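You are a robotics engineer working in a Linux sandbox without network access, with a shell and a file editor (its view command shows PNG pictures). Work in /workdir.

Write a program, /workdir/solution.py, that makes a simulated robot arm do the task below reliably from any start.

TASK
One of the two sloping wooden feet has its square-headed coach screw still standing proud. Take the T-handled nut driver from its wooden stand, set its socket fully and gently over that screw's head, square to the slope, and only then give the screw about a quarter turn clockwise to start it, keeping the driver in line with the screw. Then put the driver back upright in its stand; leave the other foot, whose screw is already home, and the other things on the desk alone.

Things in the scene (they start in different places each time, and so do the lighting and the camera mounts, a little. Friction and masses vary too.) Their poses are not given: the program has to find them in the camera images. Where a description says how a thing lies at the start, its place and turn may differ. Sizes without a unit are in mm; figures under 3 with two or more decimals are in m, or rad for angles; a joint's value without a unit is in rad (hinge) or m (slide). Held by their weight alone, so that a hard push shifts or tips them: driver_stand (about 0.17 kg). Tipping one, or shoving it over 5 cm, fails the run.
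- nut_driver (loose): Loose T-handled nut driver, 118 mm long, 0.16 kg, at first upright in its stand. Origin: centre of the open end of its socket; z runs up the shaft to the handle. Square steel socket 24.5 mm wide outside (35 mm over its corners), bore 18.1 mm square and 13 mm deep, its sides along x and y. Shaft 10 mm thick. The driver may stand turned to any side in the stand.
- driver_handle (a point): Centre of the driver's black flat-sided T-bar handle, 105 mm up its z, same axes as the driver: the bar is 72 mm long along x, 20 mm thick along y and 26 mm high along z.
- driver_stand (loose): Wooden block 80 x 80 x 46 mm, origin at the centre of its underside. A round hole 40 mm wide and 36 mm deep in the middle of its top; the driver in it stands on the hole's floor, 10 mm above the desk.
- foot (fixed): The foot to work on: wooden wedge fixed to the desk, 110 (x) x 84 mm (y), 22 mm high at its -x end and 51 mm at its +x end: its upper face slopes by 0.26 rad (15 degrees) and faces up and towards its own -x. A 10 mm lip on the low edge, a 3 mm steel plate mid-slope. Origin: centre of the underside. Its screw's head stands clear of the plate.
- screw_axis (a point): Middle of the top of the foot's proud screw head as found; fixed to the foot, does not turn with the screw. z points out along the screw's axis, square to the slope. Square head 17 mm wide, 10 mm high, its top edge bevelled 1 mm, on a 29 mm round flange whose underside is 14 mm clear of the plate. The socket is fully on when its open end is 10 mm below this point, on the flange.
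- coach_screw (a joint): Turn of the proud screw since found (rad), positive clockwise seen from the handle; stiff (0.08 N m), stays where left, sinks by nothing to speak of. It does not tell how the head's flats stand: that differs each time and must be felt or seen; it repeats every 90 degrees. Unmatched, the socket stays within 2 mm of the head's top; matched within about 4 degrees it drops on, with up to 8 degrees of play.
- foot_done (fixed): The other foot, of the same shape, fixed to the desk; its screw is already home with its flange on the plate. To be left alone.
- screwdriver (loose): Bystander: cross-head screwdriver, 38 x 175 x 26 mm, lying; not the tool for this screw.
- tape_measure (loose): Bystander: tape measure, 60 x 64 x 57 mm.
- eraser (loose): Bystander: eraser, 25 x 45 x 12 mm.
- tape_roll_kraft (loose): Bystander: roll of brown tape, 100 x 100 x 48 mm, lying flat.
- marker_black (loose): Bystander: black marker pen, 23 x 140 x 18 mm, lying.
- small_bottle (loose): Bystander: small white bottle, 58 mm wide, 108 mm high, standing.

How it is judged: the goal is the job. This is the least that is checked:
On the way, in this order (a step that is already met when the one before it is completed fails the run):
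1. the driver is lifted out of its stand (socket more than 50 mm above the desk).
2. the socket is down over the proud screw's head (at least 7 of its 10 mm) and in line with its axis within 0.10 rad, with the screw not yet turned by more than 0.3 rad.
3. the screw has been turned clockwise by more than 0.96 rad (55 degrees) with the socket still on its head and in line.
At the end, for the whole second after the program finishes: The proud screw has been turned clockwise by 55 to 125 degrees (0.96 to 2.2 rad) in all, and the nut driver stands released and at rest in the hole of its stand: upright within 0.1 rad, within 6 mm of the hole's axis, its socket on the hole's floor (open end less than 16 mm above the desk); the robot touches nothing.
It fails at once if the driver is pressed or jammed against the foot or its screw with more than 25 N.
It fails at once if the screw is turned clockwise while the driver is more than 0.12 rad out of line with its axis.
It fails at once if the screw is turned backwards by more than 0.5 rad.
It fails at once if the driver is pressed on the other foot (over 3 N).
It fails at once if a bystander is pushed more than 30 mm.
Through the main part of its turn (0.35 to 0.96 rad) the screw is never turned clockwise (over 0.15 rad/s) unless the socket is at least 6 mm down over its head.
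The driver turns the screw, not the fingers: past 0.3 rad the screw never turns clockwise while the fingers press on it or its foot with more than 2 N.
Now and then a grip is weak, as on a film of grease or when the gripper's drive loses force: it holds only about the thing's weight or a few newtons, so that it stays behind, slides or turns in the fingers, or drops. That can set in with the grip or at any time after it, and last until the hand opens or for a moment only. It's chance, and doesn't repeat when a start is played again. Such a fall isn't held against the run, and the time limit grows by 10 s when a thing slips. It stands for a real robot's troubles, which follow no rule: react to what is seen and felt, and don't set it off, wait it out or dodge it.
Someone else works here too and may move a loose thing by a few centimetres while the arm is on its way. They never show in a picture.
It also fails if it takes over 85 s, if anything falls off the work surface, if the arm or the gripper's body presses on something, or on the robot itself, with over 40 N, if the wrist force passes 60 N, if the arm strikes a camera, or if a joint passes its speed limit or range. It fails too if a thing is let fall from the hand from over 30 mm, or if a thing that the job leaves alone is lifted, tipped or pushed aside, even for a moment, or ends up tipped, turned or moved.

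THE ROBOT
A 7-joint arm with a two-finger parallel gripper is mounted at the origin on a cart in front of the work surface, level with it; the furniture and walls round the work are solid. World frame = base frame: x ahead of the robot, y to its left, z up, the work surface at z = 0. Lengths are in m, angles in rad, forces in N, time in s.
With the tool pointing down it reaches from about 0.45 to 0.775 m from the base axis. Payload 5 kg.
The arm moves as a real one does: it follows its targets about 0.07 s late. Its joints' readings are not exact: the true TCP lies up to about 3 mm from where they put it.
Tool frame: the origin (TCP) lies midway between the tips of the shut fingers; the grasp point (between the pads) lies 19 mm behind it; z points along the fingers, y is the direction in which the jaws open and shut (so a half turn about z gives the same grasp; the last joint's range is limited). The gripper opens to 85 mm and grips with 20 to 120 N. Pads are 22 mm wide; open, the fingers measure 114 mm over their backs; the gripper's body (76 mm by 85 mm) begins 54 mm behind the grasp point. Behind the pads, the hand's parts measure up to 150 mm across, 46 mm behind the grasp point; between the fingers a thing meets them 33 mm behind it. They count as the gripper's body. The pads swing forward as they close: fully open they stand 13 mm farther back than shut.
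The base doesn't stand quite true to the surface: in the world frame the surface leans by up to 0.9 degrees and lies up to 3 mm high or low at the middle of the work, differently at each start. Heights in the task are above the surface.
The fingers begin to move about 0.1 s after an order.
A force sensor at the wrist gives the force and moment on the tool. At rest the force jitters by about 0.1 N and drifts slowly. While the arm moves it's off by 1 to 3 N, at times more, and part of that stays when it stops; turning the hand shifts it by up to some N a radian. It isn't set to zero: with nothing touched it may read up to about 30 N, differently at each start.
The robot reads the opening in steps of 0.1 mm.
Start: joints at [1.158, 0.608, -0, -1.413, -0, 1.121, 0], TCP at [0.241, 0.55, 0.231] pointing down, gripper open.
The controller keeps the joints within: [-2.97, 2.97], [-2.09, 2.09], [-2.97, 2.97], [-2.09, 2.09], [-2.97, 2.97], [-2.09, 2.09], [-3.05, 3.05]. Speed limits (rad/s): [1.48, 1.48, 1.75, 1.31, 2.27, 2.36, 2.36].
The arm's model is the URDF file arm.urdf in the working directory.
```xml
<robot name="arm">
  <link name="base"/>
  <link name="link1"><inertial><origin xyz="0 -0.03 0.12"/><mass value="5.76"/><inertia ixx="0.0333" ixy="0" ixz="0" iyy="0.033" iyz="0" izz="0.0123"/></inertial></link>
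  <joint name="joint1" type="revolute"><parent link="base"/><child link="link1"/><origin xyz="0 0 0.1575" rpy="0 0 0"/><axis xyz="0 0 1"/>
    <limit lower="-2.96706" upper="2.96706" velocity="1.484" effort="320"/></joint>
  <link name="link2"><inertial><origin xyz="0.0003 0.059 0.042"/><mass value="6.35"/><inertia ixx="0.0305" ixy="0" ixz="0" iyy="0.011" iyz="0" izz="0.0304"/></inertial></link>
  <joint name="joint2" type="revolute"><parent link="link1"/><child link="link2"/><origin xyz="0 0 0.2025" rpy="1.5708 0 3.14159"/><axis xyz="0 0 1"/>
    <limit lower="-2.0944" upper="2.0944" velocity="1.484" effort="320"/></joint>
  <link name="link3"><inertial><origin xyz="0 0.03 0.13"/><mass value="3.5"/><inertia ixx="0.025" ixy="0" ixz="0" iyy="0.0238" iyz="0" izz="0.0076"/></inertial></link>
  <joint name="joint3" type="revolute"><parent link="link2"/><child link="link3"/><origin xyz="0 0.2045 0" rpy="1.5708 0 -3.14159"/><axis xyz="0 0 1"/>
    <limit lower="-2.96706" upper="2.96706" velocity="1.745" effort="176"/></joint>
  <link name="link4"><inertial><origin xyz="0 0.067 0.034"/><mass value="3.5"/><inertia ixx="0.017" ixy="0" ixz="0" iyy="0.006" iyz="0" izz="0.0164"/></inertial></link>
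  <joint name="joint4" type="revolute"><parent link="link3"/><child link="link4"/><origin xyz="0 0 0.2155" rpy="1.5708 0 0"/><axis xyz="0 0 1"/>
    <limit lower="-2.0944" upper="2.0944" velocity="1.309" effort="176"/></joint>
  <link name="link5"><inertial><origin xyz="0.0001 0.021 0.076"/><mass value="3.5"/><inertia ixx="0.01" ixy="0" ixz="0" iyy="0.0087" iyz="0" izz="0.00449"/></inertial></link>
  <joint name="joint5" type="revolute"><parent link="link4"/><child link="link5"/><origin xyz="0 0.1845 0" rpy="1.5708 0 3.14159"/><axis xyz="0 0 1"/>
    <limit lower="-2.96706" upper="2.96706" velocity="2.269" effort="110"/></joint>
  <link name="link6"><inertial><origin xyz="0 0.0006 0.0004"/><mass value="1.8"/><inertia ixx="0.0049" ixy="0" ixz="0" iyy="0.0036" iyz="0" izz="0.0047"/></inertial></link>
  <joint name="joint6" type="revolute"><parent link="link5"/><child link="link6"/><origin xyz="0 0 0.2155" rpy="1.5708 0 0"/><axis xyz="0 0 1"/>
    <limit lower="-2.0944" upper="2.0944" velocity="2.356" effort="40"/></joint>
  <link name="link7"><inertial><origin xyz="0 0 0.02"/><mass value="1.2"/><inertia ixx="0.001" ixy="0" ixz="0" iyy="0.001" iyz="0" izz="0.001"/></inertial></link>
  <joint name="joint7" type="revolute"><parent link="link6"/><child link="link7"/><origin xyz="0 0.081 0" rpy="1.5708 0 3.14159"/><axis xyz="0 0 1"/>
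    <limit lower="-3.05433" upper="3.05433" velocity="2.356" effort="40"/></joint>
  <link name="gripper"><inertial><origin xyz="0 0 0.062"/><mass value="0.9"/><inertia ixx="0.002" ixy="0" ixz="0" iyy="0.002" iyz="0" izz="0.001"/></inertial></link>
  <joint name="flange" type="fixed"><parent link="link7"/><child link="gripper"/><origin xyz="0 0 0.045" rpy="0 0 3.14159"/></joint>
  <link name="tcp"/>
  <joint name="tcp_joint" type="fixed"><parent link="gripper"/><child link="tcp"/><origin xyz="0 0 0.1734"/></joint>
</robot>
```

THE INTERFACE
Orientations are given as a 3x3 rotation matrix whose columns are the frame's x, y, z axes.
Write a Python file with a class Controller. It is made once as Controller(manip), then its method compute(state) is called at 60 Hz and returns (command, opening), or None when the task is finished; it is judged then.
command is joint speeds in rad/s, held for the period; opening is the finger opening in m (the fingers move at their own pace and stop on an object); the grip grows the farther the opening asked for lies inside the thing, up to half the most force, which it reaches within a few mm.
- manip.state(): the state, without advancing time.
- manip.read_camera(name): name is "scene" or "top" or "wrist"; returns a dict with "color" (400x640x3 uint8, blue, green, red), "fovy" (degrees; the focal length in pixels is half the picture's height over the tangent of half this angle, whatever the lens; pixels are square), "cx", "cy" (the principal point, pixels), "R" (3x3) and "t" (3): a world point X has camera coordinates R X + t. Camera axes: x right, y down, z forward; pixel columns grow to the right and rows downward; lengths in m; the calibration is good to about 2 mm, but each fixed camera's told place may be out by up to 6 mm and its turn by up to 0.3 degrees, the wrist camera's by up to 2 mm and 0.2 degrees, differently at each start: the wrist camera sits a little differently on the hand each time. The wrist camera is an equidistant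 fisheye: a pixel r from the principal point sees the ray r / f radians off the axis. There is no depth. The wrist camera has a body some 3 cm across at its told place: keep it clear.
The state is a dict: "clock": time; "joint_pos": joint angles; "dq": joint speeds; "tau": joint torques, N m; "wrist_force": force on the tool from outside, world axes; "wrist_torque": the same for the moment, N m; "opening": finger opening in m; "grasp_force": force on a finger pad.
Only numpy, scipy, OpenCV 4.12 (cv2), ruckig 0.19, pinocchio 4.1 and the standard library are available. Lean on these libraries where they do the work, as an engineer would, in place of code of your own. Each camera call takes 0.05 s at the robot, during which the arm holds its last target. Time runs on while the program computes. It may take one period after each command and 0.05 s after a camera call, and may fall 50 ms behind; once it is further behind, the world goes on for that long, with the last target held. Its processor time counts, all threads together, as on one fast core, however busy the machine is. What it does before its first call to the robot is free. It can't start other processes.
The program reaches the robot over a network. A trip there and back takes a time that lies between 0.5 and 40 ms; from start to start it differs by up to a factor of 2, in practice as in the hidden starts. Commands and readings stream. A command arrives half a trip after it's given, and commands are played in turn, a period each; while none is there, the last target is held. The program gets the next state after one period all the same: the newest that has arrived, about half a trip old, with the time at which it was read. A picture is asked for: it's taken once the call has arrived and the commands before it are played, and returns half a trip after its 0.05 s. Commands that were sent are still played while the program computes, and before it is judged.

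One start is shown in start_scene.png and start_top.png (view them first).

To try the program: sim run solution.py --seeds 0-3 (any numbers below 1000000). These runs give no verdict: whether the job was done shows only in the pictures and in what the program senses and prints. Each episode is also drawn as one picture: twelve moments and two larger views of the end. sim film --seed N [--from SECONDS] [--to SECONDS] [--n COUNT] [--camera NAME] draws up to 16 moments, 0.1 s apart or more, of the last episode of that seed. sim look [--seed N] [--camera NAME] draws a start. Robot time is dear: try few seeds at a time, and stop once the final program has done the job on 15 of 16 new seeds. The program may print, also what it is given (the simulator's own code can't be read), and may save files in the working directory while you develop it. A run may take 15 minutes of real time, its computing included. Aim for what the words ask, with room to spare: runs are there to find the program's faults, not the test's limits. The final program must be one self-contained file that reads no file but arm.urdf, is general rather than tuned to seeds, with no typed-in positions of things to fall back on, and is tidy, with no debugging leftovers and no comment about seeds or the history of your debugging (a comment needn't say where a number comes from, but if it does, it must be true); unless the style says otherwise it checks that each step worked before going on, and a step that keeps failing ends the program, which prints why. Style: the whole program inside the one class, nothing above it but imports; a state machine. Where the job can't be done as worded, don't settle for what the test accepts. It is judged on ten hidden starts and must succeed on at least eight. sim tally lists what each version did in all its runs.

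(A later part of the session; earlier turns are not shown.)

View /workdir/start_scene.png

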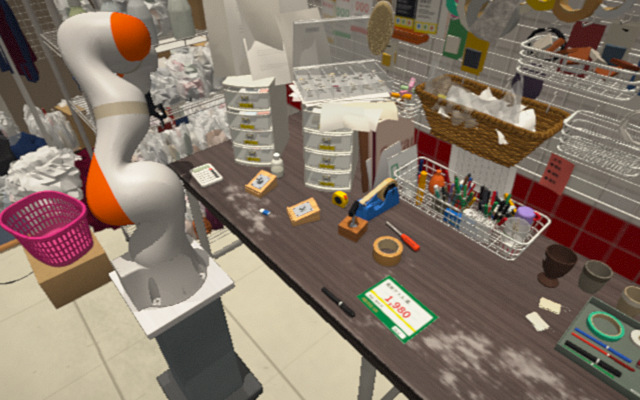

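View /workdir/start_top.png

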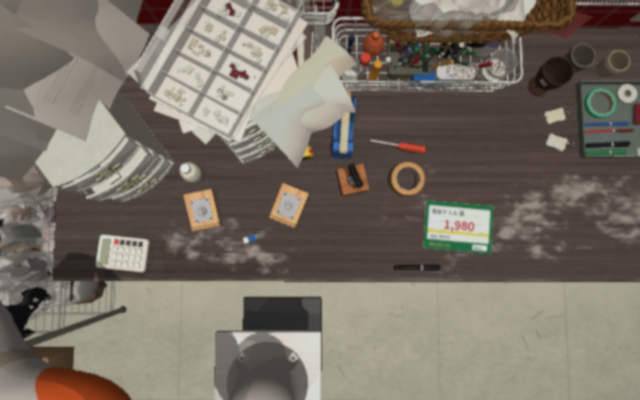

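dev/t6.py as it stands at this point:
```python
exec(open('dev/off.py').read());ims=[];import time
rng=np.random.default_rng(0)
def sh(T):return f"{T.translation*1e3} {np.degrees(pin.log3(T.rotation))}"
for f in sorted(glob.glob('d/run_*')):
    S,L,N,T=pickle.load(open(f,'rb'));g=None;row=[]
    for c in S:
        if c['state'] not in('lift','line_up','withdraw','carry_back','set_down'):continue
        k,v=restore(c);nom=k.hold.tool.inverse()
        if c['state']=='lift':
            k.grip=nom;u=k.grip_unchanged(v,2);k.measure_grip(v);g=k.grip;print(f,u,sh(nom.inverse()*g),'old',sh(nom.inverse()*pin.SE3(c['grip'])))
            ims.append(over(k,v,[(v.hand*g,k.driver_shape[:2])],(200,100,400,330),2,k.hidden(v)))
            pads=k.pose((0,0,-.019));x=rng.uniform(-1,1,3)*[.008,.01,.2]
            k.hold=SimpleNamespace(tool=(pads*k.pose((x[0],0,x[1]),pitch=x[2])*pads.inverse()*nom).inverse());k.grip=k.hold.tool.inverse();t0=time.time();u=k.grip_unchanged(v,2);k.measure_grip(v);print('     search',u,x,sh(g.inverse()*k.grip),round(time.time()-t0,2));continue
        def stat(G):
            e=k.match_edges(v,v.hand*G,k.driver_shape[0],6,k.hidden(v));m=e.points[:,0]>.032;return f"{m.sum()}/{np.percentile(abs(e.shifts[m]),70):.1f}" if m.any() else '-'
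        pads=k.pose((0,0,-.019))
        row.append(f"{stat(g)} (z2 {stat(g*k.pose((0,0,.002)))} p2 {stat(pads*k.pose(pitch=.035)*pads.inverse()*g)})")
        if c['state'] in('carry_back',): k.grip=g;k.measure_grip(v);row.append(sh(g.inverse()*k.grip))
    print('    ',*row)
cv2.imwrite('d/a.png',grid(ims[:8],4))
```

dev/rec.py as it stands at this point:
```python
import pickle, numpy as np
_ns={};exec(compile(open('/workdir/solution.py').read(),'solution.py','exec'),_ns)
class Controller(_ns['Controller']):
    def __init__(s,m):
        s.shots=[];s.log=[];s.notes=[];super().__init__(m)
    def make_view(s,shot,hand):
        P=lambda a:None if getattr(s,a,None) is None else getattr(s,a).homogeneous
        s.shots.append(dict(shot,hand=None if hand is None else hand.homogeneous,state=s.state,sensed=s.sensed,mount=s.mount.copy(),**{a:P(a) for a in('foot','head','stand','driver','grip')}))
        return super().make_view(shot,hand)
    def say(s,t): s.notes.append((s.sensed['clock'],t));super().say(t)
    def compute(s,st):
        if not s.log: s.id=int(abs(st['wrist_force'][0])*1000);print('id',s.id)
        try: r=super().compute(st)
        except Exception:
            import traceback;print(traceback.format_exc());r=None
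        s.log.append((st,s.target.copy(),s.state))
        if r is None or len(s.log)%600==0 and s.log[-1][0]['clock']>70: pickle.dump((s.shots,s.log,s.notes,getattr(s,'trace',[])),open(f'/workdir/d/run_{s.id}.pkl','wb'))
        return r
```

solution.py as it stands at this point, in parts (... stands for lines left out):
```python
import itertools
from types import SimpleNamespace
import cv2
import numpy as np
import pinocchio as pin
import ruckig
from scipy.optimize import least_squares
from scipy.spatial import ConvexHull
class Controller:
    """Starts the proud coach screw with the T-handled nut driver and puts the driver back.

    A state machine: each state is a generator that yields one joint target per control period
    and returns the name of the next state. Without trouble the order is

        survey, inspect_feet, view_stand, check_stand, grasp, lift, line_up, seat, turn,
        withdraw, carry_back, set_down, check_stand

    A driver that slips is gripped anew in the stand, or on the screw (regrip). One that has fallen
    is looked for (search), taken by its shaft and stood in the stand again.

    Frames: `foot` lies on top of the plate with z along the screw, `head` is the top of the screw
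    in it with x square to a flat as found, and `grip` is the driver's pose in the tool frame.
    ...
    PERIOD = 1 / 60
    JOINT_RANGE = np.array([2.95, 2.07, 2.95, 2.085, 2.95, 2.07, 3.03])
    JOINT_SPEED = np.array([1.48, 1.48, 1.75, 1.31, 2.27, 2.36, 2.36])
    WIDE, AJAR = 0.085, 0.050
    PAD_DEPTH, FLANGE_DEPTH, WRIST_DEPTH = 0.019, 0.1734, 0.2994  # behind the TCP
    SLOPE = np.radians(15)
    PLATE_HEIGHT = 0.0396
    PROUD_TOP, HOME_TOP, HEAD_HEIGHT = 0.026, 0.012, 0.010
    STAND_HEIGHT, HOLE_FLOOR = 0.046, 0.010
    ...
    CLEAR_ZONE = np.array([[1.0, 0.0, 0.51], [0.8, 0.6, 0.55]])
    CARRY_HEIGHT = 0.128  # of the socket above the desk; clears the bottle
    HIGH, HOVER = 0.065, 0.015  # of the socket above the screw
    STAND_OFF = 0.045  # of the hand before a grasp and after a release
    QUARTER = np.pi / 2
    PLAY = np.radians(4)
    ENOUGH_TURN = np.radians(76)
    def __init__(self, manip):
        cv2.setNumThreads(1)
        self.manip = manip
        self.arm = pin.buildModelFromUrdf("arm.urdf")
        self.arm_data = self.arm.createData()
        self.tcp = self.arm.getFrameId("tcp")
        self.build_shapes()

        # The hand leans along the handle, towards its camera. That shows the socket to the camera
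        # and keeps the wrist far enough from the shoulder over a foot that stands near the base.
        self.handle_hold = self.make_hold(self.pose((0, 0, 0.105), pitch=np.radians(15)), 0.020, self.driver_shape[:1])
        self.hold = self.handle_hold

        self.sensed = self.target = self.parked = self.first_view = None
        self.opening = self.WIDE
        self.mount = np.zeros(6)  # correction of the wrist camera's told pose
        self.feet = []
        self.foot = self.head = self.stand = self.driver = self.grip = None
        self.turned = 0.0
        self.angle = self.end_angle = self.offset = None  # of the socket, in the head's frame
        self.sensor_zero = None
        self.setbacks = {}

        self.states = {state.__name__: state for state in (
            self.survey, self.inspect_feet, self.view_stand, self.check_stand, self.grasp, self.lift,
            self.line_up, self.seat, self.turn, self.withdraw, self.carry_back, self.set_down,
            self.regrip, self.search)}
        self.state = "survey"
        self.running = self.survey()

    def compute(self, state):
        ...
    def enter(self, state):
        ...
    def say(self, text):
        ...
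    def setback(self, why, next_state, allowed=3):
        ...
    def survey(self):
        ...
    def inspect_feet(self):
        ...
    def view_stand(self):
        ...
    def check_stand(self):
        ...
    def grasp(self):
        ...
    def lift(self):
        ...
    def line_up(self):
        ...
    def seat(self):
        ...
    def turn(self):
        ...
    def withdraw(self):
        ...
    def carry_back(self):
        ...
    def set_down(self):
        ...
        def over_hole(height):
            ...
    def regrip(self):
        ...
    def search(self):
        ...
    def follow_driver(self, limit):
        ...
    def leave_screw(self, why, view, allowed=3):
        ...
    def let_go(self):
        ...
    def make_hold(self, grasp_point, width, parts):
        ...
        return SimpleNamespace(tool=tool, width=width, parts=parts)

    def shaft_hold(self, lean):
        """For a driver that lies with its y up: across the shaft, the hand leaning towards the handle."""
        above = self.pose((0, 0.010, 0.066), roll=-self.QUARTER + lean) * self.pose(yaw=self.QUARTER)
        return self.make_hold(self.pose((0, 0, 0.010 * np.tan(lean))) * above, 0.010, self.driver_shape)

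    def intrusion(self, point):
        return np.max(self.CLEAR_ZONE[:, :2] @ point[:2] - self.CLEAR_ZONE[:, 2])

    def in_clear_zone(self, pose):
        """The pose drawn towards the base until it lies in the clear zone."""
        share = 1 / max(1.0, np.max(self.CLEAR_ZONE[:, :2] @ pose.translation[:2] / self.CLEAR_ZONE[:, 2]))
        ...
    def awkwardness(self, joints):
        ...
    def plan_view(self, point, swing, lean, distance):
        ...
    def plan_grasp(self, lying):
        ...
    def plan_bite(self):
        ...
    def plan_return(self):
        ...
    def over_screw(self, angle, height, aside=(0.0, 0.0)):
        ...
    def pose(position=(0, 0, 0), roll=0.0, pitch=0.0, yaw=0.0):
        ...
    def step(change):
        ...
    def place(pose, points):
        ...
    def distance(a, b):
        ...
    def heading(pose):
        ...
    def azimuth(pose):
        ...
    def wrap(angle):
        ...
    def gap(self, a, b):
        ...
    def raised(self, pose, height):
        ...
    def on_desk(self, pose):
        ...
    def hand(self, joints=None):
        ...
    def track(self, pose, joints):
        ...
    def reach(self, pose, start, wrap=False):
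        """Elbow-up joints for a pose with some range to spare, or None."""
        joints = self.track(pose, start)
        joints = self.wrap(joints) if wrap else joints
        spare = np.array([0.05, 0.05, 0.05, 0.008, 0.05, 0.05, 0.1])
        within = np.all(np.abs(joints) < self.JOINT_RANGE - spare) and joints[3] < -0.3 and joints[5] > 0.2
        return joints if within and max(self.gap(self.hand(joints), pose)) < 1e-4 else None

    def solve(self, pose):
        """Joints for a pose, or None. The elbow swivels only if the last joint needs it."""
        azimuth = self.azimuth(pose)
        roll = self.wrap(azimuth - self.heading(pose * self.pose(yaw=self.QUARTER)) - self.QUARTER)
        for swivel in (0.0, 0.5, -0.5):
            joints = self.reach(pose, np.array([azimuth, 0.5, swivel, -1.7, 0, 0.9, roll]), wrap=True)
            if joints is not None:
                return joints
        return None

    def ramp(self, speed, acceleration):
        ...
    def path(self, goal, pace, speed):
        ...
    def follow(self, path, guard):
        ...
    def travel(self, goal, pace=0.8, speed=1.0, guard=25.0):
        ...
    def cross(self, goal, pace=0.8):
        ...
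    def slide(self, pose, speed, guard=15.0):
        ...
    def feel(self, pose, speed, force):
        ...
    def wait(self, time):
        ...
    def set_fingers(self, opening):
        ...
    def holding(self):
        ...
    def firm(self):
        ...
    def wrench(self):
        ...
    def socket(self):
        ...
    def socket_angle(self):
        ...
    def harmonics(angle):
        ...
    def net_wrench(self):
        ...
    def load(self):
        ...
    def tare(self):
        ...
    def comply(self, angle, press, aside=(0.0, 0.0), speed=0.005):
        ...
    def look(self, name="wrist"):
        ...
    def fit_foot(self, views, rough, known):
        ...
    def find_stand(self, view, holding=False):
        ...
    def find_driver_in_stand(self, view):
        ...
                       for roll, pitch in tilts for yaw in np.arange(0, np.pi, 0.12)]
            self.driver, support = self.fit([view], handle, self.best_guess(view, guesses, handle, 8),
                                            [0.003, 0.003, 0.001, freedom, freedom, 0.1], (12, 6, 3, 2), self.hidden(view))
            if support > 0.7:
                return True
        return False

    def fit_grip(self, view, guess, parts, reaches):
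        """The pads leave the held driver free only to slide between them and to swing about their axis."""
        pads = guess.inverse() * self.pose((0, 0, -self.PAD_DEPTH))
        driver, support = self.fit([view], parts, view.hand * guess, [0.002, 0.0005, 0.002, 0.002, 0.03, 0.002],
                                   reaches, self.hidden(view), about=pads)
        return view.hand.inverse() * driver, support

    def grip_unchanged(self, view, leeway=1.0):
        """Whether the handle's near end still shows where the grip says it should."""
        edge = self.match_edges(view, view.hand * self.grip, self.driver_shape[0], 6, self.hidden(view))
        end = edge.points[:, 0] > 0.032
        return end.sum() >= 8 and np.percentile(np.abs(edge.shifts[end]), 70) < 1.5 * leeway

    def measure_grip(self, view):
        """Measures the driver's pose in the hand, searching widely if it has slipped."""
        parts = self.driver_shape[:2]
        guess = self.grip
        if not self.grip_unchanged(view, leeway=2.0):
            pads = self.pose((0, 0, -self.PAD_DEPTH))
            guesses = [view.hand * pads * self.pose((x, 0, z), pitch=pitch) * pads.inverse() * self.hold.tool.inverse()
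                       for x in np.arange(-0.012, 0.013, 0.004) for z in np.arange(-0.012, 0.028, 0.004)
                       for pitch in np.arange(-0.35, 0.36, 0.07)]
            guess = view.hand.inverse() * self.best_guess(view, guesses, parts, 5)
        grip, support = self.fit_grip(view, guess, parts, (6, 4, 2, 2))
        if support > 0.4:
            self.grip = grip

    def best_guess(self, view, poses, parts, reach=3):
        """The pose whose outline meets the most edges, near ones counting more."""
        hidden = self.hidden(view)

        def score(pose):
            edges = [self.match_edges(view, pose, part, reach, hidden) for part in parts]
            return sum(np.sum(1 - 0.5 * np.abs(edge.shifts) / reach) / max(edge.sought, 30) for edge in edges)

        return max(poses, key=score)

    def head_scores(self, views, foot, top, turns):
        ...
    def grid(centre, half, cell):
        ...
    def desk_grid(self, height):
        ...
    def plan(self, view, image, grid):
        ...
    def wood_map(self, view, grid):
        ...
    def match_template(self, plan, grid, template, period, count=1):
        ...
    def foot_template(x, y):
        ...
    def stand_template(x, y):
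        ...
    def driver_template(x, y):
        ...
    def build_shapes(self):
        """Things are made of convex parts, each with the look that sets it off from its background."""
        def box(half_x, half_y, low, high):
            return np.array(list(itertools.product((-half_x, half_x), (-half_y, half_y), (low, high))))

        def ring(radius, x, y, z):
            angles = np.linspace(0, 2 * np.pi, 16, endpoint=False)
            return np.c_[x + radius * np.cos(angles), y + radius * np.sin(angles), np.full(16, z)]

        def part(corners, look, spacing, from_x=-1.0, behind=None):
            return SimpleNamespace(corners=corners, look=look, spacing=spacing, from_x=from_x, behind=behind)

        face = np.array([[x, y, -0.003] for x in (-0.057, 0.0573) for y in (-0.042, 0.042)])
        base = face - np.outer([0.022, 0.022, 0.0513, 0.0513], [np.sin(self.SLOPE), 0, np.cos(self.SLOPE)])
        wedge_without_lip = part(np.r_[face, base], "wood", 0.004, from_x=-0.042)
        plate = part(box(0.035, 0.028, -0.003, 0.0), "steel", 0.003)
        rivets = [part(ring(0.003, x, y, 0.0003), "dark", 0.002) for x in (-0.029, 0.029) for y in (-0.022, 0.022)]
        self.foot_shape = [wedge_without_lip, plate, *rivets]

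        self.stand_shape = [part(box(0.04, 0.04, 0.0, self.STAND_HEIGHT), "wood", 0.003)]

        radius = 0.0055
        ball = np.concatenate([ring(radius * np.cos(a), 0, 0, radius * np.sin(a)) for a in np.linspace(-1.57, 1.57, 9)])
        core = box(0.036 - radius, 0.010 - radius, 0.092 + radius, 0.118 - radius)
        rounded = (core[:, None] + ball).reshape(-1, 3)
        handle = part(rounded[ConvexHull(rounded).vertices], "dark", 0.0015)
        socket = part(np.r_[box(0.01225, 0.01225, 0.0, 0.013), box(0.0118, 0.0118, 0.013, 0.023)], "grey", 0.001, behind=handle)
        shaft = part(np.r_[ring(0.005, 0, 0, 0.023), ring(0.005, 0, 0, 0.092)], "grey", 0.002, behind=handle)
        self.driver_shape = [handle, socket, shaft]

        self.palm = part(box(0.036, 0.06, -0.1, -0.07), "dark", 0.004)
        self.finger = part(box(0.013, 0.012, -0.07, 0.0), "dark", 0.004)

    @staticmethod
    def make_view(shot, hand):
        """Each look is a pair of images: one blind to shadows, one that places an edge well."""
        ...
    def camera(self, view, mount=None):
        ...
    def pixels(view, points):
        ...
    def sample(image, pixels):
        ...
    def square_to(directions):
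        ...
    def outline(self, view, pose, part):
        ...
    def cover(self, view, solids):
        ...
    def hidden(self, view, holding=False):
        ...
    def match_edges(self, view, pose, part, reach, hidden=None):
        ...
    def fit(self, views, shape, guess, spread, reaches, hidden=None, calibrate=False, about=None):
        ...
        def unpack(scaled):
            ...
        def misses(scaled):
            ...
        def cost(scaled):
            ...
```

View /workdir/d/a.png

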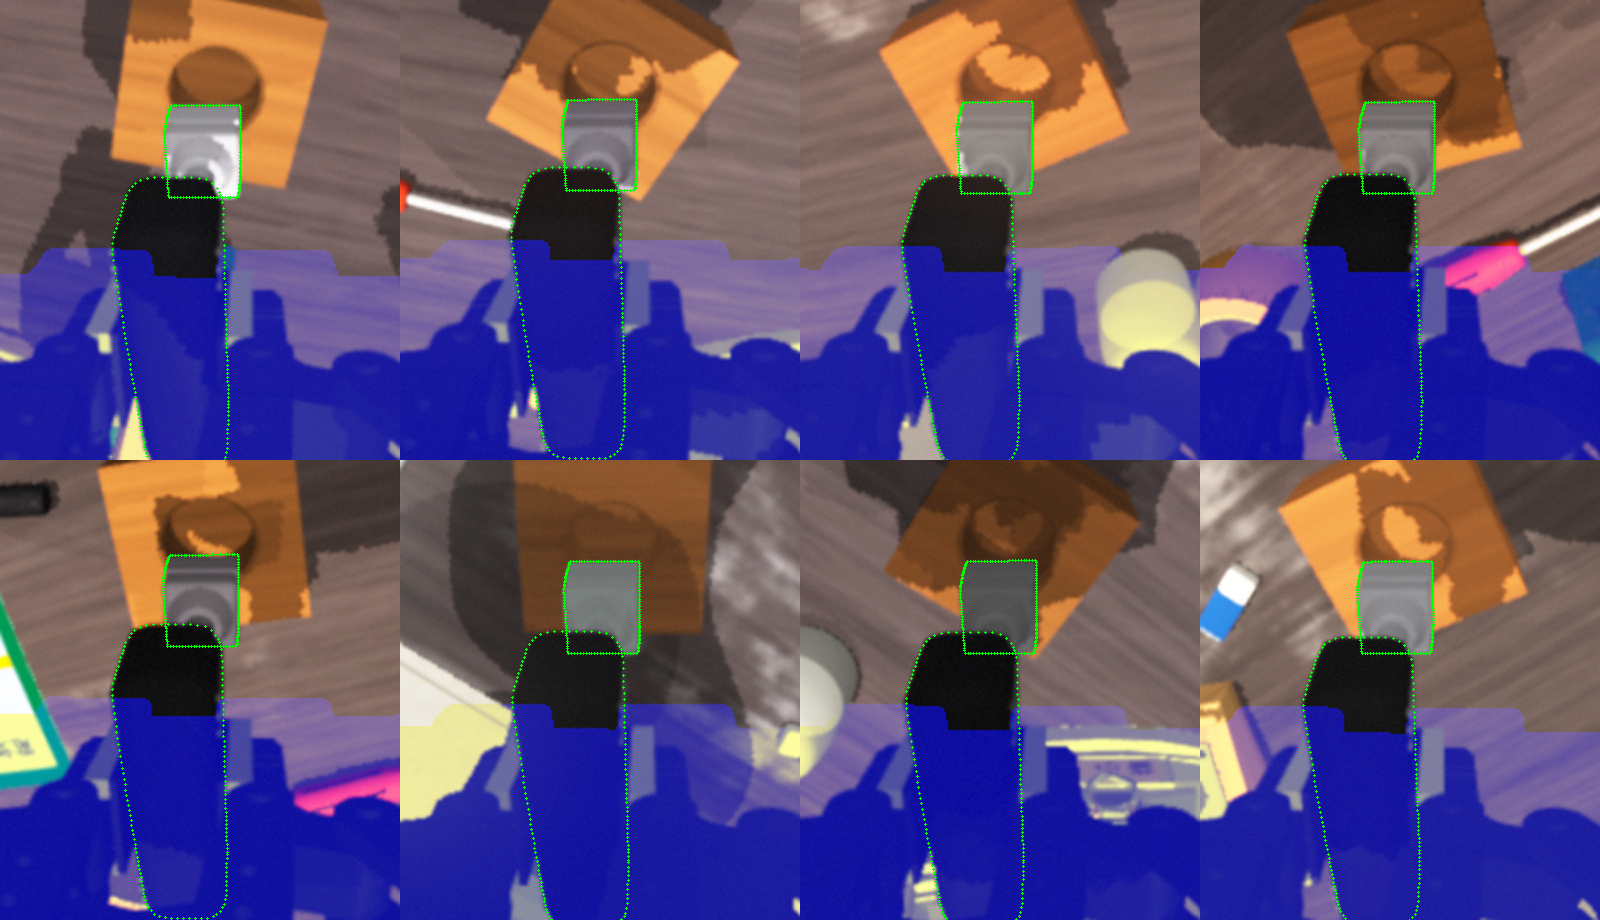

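```bash
cd /workdir; python - <<'E'
s=open('solution.py').read()
s=s.replace("part(box(0.036, 0.06, -0.1, -0.07)","part(box(0.022, 0.07, -0.1, -0.082)")
a=s.index("    def fit_grip(");b=s.index("    def grip_unchanged(")
s=s[:a]+'''    def fit_grip(self, view, guess):
        """The pads leave the held driver free only to slide between them and to swing about their axis."""
        pads = guess.inverse() * self.pose((0, 0, -self.PAD_DEPTH))
        driver, support = self.fit([view], self.driver_shape[:2], view.hand * guess, [0.002, 0.0005, 0.002, 0.002, 0.03, 0.002],
                                   (5, 3, 2, 2), self.hidden(view), about=pads)
        return view.hand.inverse() * driver, support

'''+s[b:]
a=s.index("        parts = self.driver_shape[:2]\n");b=s.index("    def best_guess(")
s=s[:a]+'''        grip, support = self.fit_grip(view, self.grip)
        if support < 0.7:
            pads = self.pose((0, 0, -self.PAD_DEPTH))
            guesses = [view.hand * pads * self.pose((x, 0, z), pitch=pitch) * pads.inverse() * self.hold.tool.inverse()
                       for x in np.arange(-0.012, 0.013, 0.004) for z in np.arange(-0.012, 0.028, 0.004)
                       for pitch in np.arange(-0.35, 0.36, 0.07)]
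            found = view.hand.inverse() * self.best_guess(view, guesses, self.driver_shape[:2], 5)
            for _ in range(3):
                found, agreement = self.fit_grip(view, found)
            if agreement > support + 0.1:
                grip, support = found, agreement
        if support > 0.35:
            self.grip = grip

'''+s[b:]
open('solution.py','w').write(s)
E
python dev/t6.py | grep -v '/0\.'
cat > dev/t7.py <<'E'
exec(open('dev/off.py').read());import time
k=C(None);P=k.pose;k.target=np.array([0,.5,0,-1.7,0,.9,0]);k.foot=P((.5,-.05,.04),pitch=-k.SLOPE);k.feet=[P((.5,-.05,.04)),P((.5,-.29,.04))]
print('pick lean')
for x in (.40,.44,.48,.52,.56):
  row=[]
  for h in range(0,360,30):
    k.driver=P((x,0.05,0),yaw=np.radians(h))*P((-0.06,0,.0122),roll=k.QUARTER)*P(pitch=k.QUARTER)
    try:
        d,hold,q=k.plan_grasp(True);T=d*hold.tool;row.append(round(np.degrees(np.arccos(-T.rotation[2,2]))))
    except RuntimeError: row.append(None)
  print(x,row,T.translation,T.rotation[:,0])
for lean in (30,12,5):
  for st,feet in(((.52,.2),[(.5,-.05),(.5,-.29)]),((.53,-.07),[(.49,.21),(.5,-.29)]),((.45,-.3),[(.5,-.05),(.5,.22)]),((.59,.25),[(.5,-.05),(.5,-.29)])):
    k.hold=k.shaft_hold(np.radians(lean));k.grip=k.hold.tool.inverse();k.stand=P((*st,0));k.feet=[P((*f,.04)) for f in feet];t0=time.time()
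    try:
        q=k.plan_return();T=k.hand(q);pa=k.path(q,.6,1);W=np.array([k.hand(j).act(np.array([0,0,-.3])) for j in pa])
        print(lean,st,q,T.rotation[:,2],'cam',T.act(np.array([.067,.016,-.143]))[2].round(3),'minz',min(k.hand(j).translation[2] for j in pa).round(3),'wx',W[:,0].max().round(2),len(pa),round(time.time()-t0,2))
    except RuntimeError as e: print(lean,st,e)
k.hold=k.handle_hold
print('stand grasp')
for p in ((.41,-.35),(.44,.19),(.43,.1),(.5,-.07),(.56,-.07),(.6,.25),(.58,-.23)):
  row=[]
  for h in range(-90,90,10):
    k.driver=P((*p,.01),yaw=np.radians(h))
    try: d,hold,q=k.plan_grasp(False);row.append(f"{np.degrees(k.heading(d)):.0f}{'*' if q[2] else ''}")
    except RuntimeError: row.append('--')
  print(p,*row)
k.grip=k.hold.tool.inverse()
for r in(.46,.47,.485,.5,.52):
  row=[]
  for h in range(0,90,10):
    k.foot=P((r,0,.037),pitch=-k.SLOPE);k.head=P((0,0,.026),yaw=np.radians(h));k.turned=0;b=k.plan_bite()
    if b is None: row.append(None);continue
    k.turned=b[0]-b[1]-k.PLAY;t=[round(np.degrees(k.turned))]
    for _ in range(2):
      if k.turned<k.ENOUGH_TURN:
        b=k.plan_bite()
        if b is None:t.append(None);break
        k.turned+=b[0]-b[1]-k.PLAY;t.append(round(np.degrees(k.turned)))
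    row.append(t)
  print(r,row)
E
python dev/t7.py
```

```text
d/run_10103.pkl True [ 0.546 -0.265  0.851] [-0.089  0.146  0.031] old [ 0.218  0.121 -0.214] [ 0.002  0.005 -0.153]
     search False [ 0.002 -0.005 -0.184] [ 0.035 -0.05   0.086] [-0.039  0.002  0.025] 1.24
d/run_15070.pkl True [-0.233 -0.087 -0.941] [ 0.047  0.023 -0.041] old [ 0.279 -0.011  0.038] [-0.003 -0.001 -0.263]
     search False [-0.008  0.006  0.165] [-0.024  0.022 -0.046] [ 0.021  0.008 -0.046] 1.16
d/run_1984.pkl True [ 0.192 -0.045 -1.249] [ 0.059 -0.401 -0.029] old [ 0.007  0.241 -0.166] [-0.001 -0.003 -0.552]
     search False [0.002 0.005 0.017] [-0.389  0.065 -0.968] [-0.043 -0.056  0.02 ] 0.02
d/run_223.pkl True [ 0.293  0.297 -0.41 ] [ 0.065 -0.136 -0.021] old [ 0.107  0.302 -0.197] [ 0.007 -0.    -0.307]
     search False [ 0.007  0.006 -0.199] [0.028 0.024 0.08 ] [ 0.026 -0.008 -0.021] 1.65
d/run_3047.pkl True [ 0.89  -0.073 -0.269] [ 0.035 -0.399 -0.032] old [ 0.114  0.079 -0.136] [ 0.005 -0.002 -0.069]
     search False [ 0.006 -0.009  0.092] [-0.25  0.04 -0.62] [-0.05  -0.042 -0.005] 1.59
d/run_3113.pkl True [-0.06   0.112 -0.   ] [ 0.055  0.173 -0.   ] old [-0.008  1.099 -0.345] [ 0.011  0.003 -2.222]
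     search False [-0.005  0.007  0.017] [-0.322  0.107 -0.953] [-0.13  -0.849  0.051] 0.03
d/run_3607.pkl True [ 0.633 -0.492  0.128] [-0.074 -0.102  0.025] old [ 0.187  0.066 -0.155] [ 0.001  0.    -0.212]
     search False [-0.003 -0.002 -0.189] [ 0.018 -0.028  0.028] [-0.022  0.001  0.025] 1.64
d/run_4273.pkl True [ 0.808 -0.11  -0.884] [ 0.01 -0.69 -0.02] old [-0.18  -0.029 -0.02 ] [-0.002 -0.01  -0.006]
     search False [-0.006  0.003  0.059] [ 0.189  0.068 -0.288] [-0.055 -2.892  0.02 ] 0.02
d/run_496.pkl True [ 1.024 -0.273  0.124] [-0.095 -0.355  0.02 ] old [ 0.19   0.12  -0.153] [ 0.007 -0.001 -0.187]
     search True [ 0.002 -0.002  0.199] [ 0.04  -0.035  0.08 ] [-0.026  0.011 -0.006] 1.5
d/run_5120.pkl True [ 0.44  -0.168 -0.039] [ 0.027 -0.218 -0.022] old [ 0.147 -0.194  0.07 ] [-0.01  -0.002  0.417]
     search False [0.008 0.004 0.06 ] [0.031 0.001 0.062] [ 0.015  0.002 -0.011] 1.34
d/run_6089.pkl True [ 0.24  -0.087 -1.023] [ 0.067 -0.387 -0.032] old [-0.137  1.057 -0.331] [ 0.008  0.001 -1.771]
     search False [ 0.003 -0.002 -0.146] [-1.886  0.074  1.991] [ 0.049  1.518 -0.013] 0.02
d/run_6768.pkl True [ 0.395 -0.486 -0.006] [-0.086 -0.202  0.005] old [ 0.185 -0.114  0.261] [-0.022 -0.006  0.048]
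     search False [ 0.004  0.001 -0.076] [-0.668  0.034 -1.493] [ 0.066  0.951 -0.01 ] 0.03
d/run_6853.pkl True [ 0.808 -0.135 -0.421] [ 0.066 -0.42  -0.028] old [ 0.05   0.117 -0.282] [ 0.008  0.001 -0.365]
     search True [-0.     0.008  0.174] [0.022 0.02  0.064] [ 0.033  0.009 -0.012] 1.62
pick lean
0.4 [12, 12, 30, 30, None, None, None, None, None, None, 30, 12] [0.404 0.048 0.004] [-0.847  0.489  0.208]
0.44 [5, 5, 12, 30, 12, None, None, None, 5, 30, 12, 5] [0.445 0.047 0.003] [-0.863  0.498  0.087]
0.48 [5, 5, 5, 30, 30, 12, 5, 5, 20, 30, 5, 5] [0.485 0.047 0.003] [-0.863  0.498  0.087]
0.52 [5, 5, 5, 30, 30, 20, 12, 12, 30, 30, 5, 5] [0.525 0.047 0.003] [-0.863  0.498  0.087]
0.56 [5, 5, 5, 30, 30, 30, 20, 20, 30, 30, 5, 5] [0.565 0.047 0.003] [-0.863  0.498  0.087]
30 (0.52, 0.2) [ 0.835  0.688  0.    -1.92  -1.371  1.073 -0.613] [ 0.701 -0.509 -0.5  ] cam 0.204 minz 0.19 wx 0.54 109 0.02
30 (0.53, -0.07) [-0.624  0.688  0.    -1.921  1.289  1.123  0.599] [ 0.509  0.701 -0.5  ] cam 0.204 minz 0.19 wx 0.55 111 0.02
30 (0.45, -0.3) [-1.07   0.743  0.    -1.794  1.159  1.214  0.645] [ 0.701  0.509 -0.5  ] cam 0.204 minz 0.19 wx 0.53 108 0.02
30 (0.59, 0.25) [ 0.754  0.7    0.    -1.892 -1.695  0.871 -0.641] [ 0.824 -0.268 -0.5  ] cam 0.204 minz 0.185 wx 0.54 130 0.04
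12 (0.52, 0.2) [ 0.902  0.88   0.    -1.893 -1.532  1.361 -0.377] [ 0.791 -0.575 -0.208] cam 0.156 minz 0.188 wx 0.56 137 0.04
12 (0.53, -0.07) [-0.691  0.883  0.    -1.884  1.436  1.399  0.38 ] [ 0.575  0.791 -0.208] cam 0.156 minz 0.19 wx 0.58 137 0.03
12 (0.45, -0.3) [-1.131  0.928  0.    -1.746  1.31   1.467  0.461] [ 0.791  0.575 -0.208] cam 0.156 minz 0.19 wx 0.55 118 0.04
12 (0.59, 0.25) [ 0.813  0.878  0.    -1.901 -1.917  1.22  -0.348] [ 0.93  -0.302 -0.208] cam 0.156 minz 0.182 wx 0.56 153 0.05
5 (0.52, 0.2) [ 0.913  0.963  0.    -1.866 -1.572  1.479 -0.314] [ 0.806 -0.586 -0.087] cam 0.139 minz 0.187 wx 0.57 146 0.04
5 (0.53, -0.07) [ 0.428  0.92   0.    -2.068 -1.756  1.454 -0.152] [ 0.586 -0.806 -0.087] cam 0.139 minz 0.184 wx 0.59 182 0.04
5 (0.45, -0.3) [-1.14   1.006  0.    -1.717  1.355  1.571  0.41 ] [ 0.806  0.586 -0.087] cam 0.139 minz 0.189 wx 0.56 121 0.04
5 (0.59, 0.25) [ 0.823  0.959  0.    -1.88  -1.963  1.361 -0.28 ] [ 0.947 -0.308 -0.087] cam 0.139 minz 0.181 wx 0.57 166 0.05
stand grasp
(0.41, -0.35) -90 -80 -70 -60 -50 -40 -30 -20 -10 180 -170 -160 30 40 -130 -120 -110 -100
(0.44, 0.19) 90 100 110 120 130 140 150 160 170 0 10 20 30 40 50 -120 -110 80
(0.43, 0.1) 90 100 -70 -60 -50 -40 -30 -20 -10 0 10 20 30 40 50 60 70 80
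(0.5, -0.07) -90 100 110 120 130 140 150 160 170* 180 -170 -160 -150 -140 -130 -120 -110 -100
(0.56, -0.07) -90 100 110 120 130 140 150 160 170* 0 -170 -160 -150 -140 -130 -120 -110 -100
(0.6, 0.25) -90 -80 110 120 130 140 150 160 170 180 -170 -160* -150* -140 -130 -120 -110 -100
(0.58, -0.23) -90 100 110 120 130 140 -30 160* 170 180 -170 -160 -150 -140 -130 -120 -110 -100
0.46 [[39, None], [45, None], [45, 57, None], [45, 69, None], [78], None, None, [18, None], [27, None]]
0.47 [[45, 90], [45, 60, 90], [45, 69, 90], [78], [90], [90], [18, 90], [30, 90], [39, 90]]
0.485 [[45, 90], [45, 90], [84], [90], [90], [90], [90], [45, 90], [45, 90]]
0.5 [[45, 90], [87], [90], [90], [90], [90], [90], [90], [90]]
0.52 [[90], [90], [90], [90], [90], [90], [90], [90], [90]]
```

```bash
cd /workdir; python - <<'E'
s=open('solution.py').read()
a=s.index('        above = self.pose((0, 0.010');b=s.index("    def intrusion(")
s=s[:a]+'''        tips = self.pose((0, 0.011 * np.sin(lean) - 0.008, 0.066), roll=lean - self.QUARTER) * self.pose(yaw=self.QUARTER)
        return self.make_hold(tips * self.pose((0, 0, self.PAD_DEPTH)), 0.010, self.driver_shape)

'''+s[b:]
s=s.replace('''across the shaft, the hand leaning towards the handle."""''','''across the shaft, the hand leaning towards the
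        handle and the pads' lowest corner 3 mm above the desk."""''')
s=s.replace("0.05, 0.05, 0.1])","0.05, 0.05, 0.05])").replace("(0.0, 0.5, -0.5)","(0.0, 0.5, -0.5, 0.9, -0.9)")
open('solution.py','w').write(s)
s=open('dev/rec.py').read()
s=s.replace("s.notes=[];","s.notes=[];s.trace=[];").replace("    def say(","""    def load(s):
        l=super().load();k=s.socket();s.trace.append((s.sensed['clock'],*l,*s.offset,*k.translation,s.heading(k),s.sensed['opening'],s.sensed['grasp_force']));return l
    def measure_grip(s,v):
        super().measure_grip(v);T=s.hold.tool*s.grip;s.say(f"  grip {(T.translation*1e3).round(1)} {np.degrees(_ns['pin'].log3(T.rotation)).round(1)}")
    def say(""")
open('dev/rec.py','w').write(s)
E
python dev/t7.py | sed -n '/stand grasp/,+7p'; mkdir -p d/old; mv d/run_* d/old; sim run dev/rec.py --seeds 3,14,5,15,16,17 > d/o.txt; grep -v -- '->\|drawn\|printed' d/o.txt
cat > dev/t8.py <<'E'
exec(open('dev/off.py').read())
for f in sorted(glob.glob('d/run_*')):
    S,L,N,T=pickle.load(open(f,'rb'));T=np.array(T)
    t0=[t for t,n in N if n=='-> turn']
    if not t0: continue
    m=(T[:,0]>t0[0]+.5)&(T[:,0]<t0[0]+1.6);X=T[m];a=X[:,13]
    loc=lambda x,y:np.r_[np.mean(np.cos(a)*x+np.sin(a)*y),np.mean(-np.sin(a)*x+np.cos(a)*y)]
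    lag=np.array([l[0]['joint_pos']-l[1] for l in L])
    print(f,'F',loc(X[:,1],X[:,2]),'off',loc(X[:,7],X[:,8])*1e3,'maxF',np.linalg.norm(T[:,1:4],axis=1).max().round(1),[n for t,n in N if 'grip' in n][:1],'gf',min(l[0]['grasp_force'] for l in L if l[2] in('line_up','seat','turn','withdraw','carry_back')).__round__(1))
E
python dev/t8.py
```

```text
stand grasp
(0.41, -0.35) -90 -80 -70 -60 -50 -40 -30 -20 -10 180 -170 -160 30 40 -130 -120 -110 -100
(0.44, 0.19) 90 100 110 120 130 140 150 160 170 0 10 20 30 40 50 -120 -110 80
(0.43, 0.1) 90 100 -70 -60 -50 -40 -30 -20 -10 0 10 20 30 40 50 60 70 80
(0.5, -0.07) -90 100 110 120 130 140 150 160 170* 180 -170 -160 -150 -140 -130 -120 -110 -100
(0.56, -0.07) -90 100 110 120 130 140 150 160 170* 180 -170 -160 -150 -140 -130 -120 -110 -100
(0.6, 0.25) -90 -80 110 120 130 140 150 160 170 180 -170 -160* -150 -140 -130 -120 -110 -100
(0.58, -0.23) -90 100 110 120 130 140 150 160* 170 180 -170 -160 -150 -140 -130 -120 -110 -100
seed 3: ran (43.31 s, 0.17 s of it while the program computed)
  peaks (forces smoothed over 0.04 s; joint_speed as a share of its limit): {'wrist_N': 9.55, 'joint_speed': 0.78}
    id 6089
      8.4 s  proud screw at [ 0.468 -0.306  0.062]
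     15.2 s    grip [ 0.1 -0.1 -1.2] [ 0.1 -0.3 -0. ]
     26.7 s  socket on, 10.6 mm deep
     30.5 s  turned 90 degrees against 0.08 N m
     35.4 s    grip [ 0.  -0.2 -1.2] [ 0.1 -0.3 -0. ]
     41.9 s  screw turned by 90 degrees, driver upright in its stand
seed 14: ran (9.1 s, 0.08 s of it while the program computed)
  peaks (forces smoothed over 0.04 s; joint_speed as a share of its limit): {'wrist_N': 3.87, 'joint_speed': 0.78}
    id 8337
      5.7 s  proud screw at [ 0.502 -0.301  0.067]
      7.3 s  the stand is not where it was
      7.5 s  the stand is not where it was
      7.6 s  the stand is not where it was
      7.7 s  giving up: the stand is not where it was
seed 5: ran (36.37 s, 0.16 s of it while the program computed)
  peaks (forces smoothed over 0.04 s; joint_speed as a share of its limit): {'wrist_N': 8.86, 'joint_speed': 0.77}
    id 3047
      5.2 s  proud screw at [ 0.467 -0.009  0.066]
     11.2 s    grip [ 0.2  0.  -0.7] [ 0.  -0.1 -0. ]
     21.2 s  socket on, 10.6 mm deep
     24.9 s  turned 84 degrees against 0.07 N m
     28.7 s    grip [ 0.3  0.  -0.3] [ 0.  -0.1 -0. ]
     34.9 s  screw turned by 84 degrees, driver upright in its stand
seed 15: ran (36.45 s, 0.25 s of it while the program computed)
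  peaks (forces smoothed over 0.04 s; joint_speed as a share of its limit): {'wrist_N': 15.52, 'joint_speed': 0.78}
    id 3054
      4.3 s  proud screw at [0.506 0.243 0.068]
     10.6 s    grip [-1.2  0.1 -1.4] [ 0.1  0.5 -0. ]
     20.7 s  socket on, 11.2 mm deep
     24.5 s  turned 90 degrees against 0.09 N m
     28.6 s    grip [-1.2  0.1 -1.4] [ 0.1  0.5 -0. ]
     35.0 s  screw turned by 90 degrees, driver upright in its stand
seed 16: ran (41.97 s, 0.08 s of it while the program computed)
  peaks (forces smoothed over 0.04 s; joint_speed as a share of its limit): {'wrist_N': 7.96, 'joint_speed': 0.8}
    id 7351
      5.7 s  proud screw at [ 0.502 -0.293  0.071]
     13.8 s    grip [-0.7 -0.  -0.8] [ 0.   0.2 -0. ]
     25.0 s  socket on, 10.7 mm deep
     28.9 s  turned 90 degrees against 0.10 N m
     34.1 s    grip [-0.8 -0.  -1.1] [ 0.   0.2 -0. ]
     40.6 s  screw turned by 90 degrees, driver upright in its stand
seed 17: ran (36.09 s, 0.07 s of it while the program computed)
  peaks (forces smoothed over 0.04 s; joint_speed as a share of its limit): {'wrist_N': 13.52, 'joint_speed': 0.79}
    id 17012
      4.2 s  proud screw at [0.514 0.2   0.071]
     10.7 s    grip [ 0.5  0.2 -0.7] [ 0.  -0.3 -0. ]
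     20.4 s  socket on, 10.4 mm deep
     24.3 s  turned 90 degrees against 0.08 N m
     28.3 s    grip [ 0.3 -0.  -0.4] [ 0.  -0.1 -0. ]
     34.7 s  screw turned by 90 degrees, driver upright in its stand
6 run
d/run_17012.pkl F [0.643 0.217] off [0.071 0.016] maxF 9.9 ['  grip [ 0.5  0.2 -0.7] [ 0.  -0.3 -0. ]'] gf 58.6
d/run_3047.pkl F [-0.251  0.298] off [-0.024  0.017] maxF 9.1 ['  grip [ 0.2  0.  -0.7] [ 0.  -0.1 -0. ]'] gf 58.6
d/run_3054.pkl F [-0.591 -0.531] off [-0.193 -0.108] maxF 9.2 ['  grip [-1.2  0.1 -1.4] [ 0.1  0.5 -0. ]'] gf 58.5
d/run_6089.pkl F [0.523 0.064] off [ 0.029 -0.028] maxF 9.3 ['  grip [ 0.1 -0.1 -1.2] [ 0.1 -0.3 -0. ]'] gf 58.7
d/run_7351.pkl F [-0.757  0.063] off [-0.218 -0.045] maxF 9.0 ['  grip [-0.7 -0.  -0.8] [ 0.   0.2 -0. ]'] gf 58.8
```

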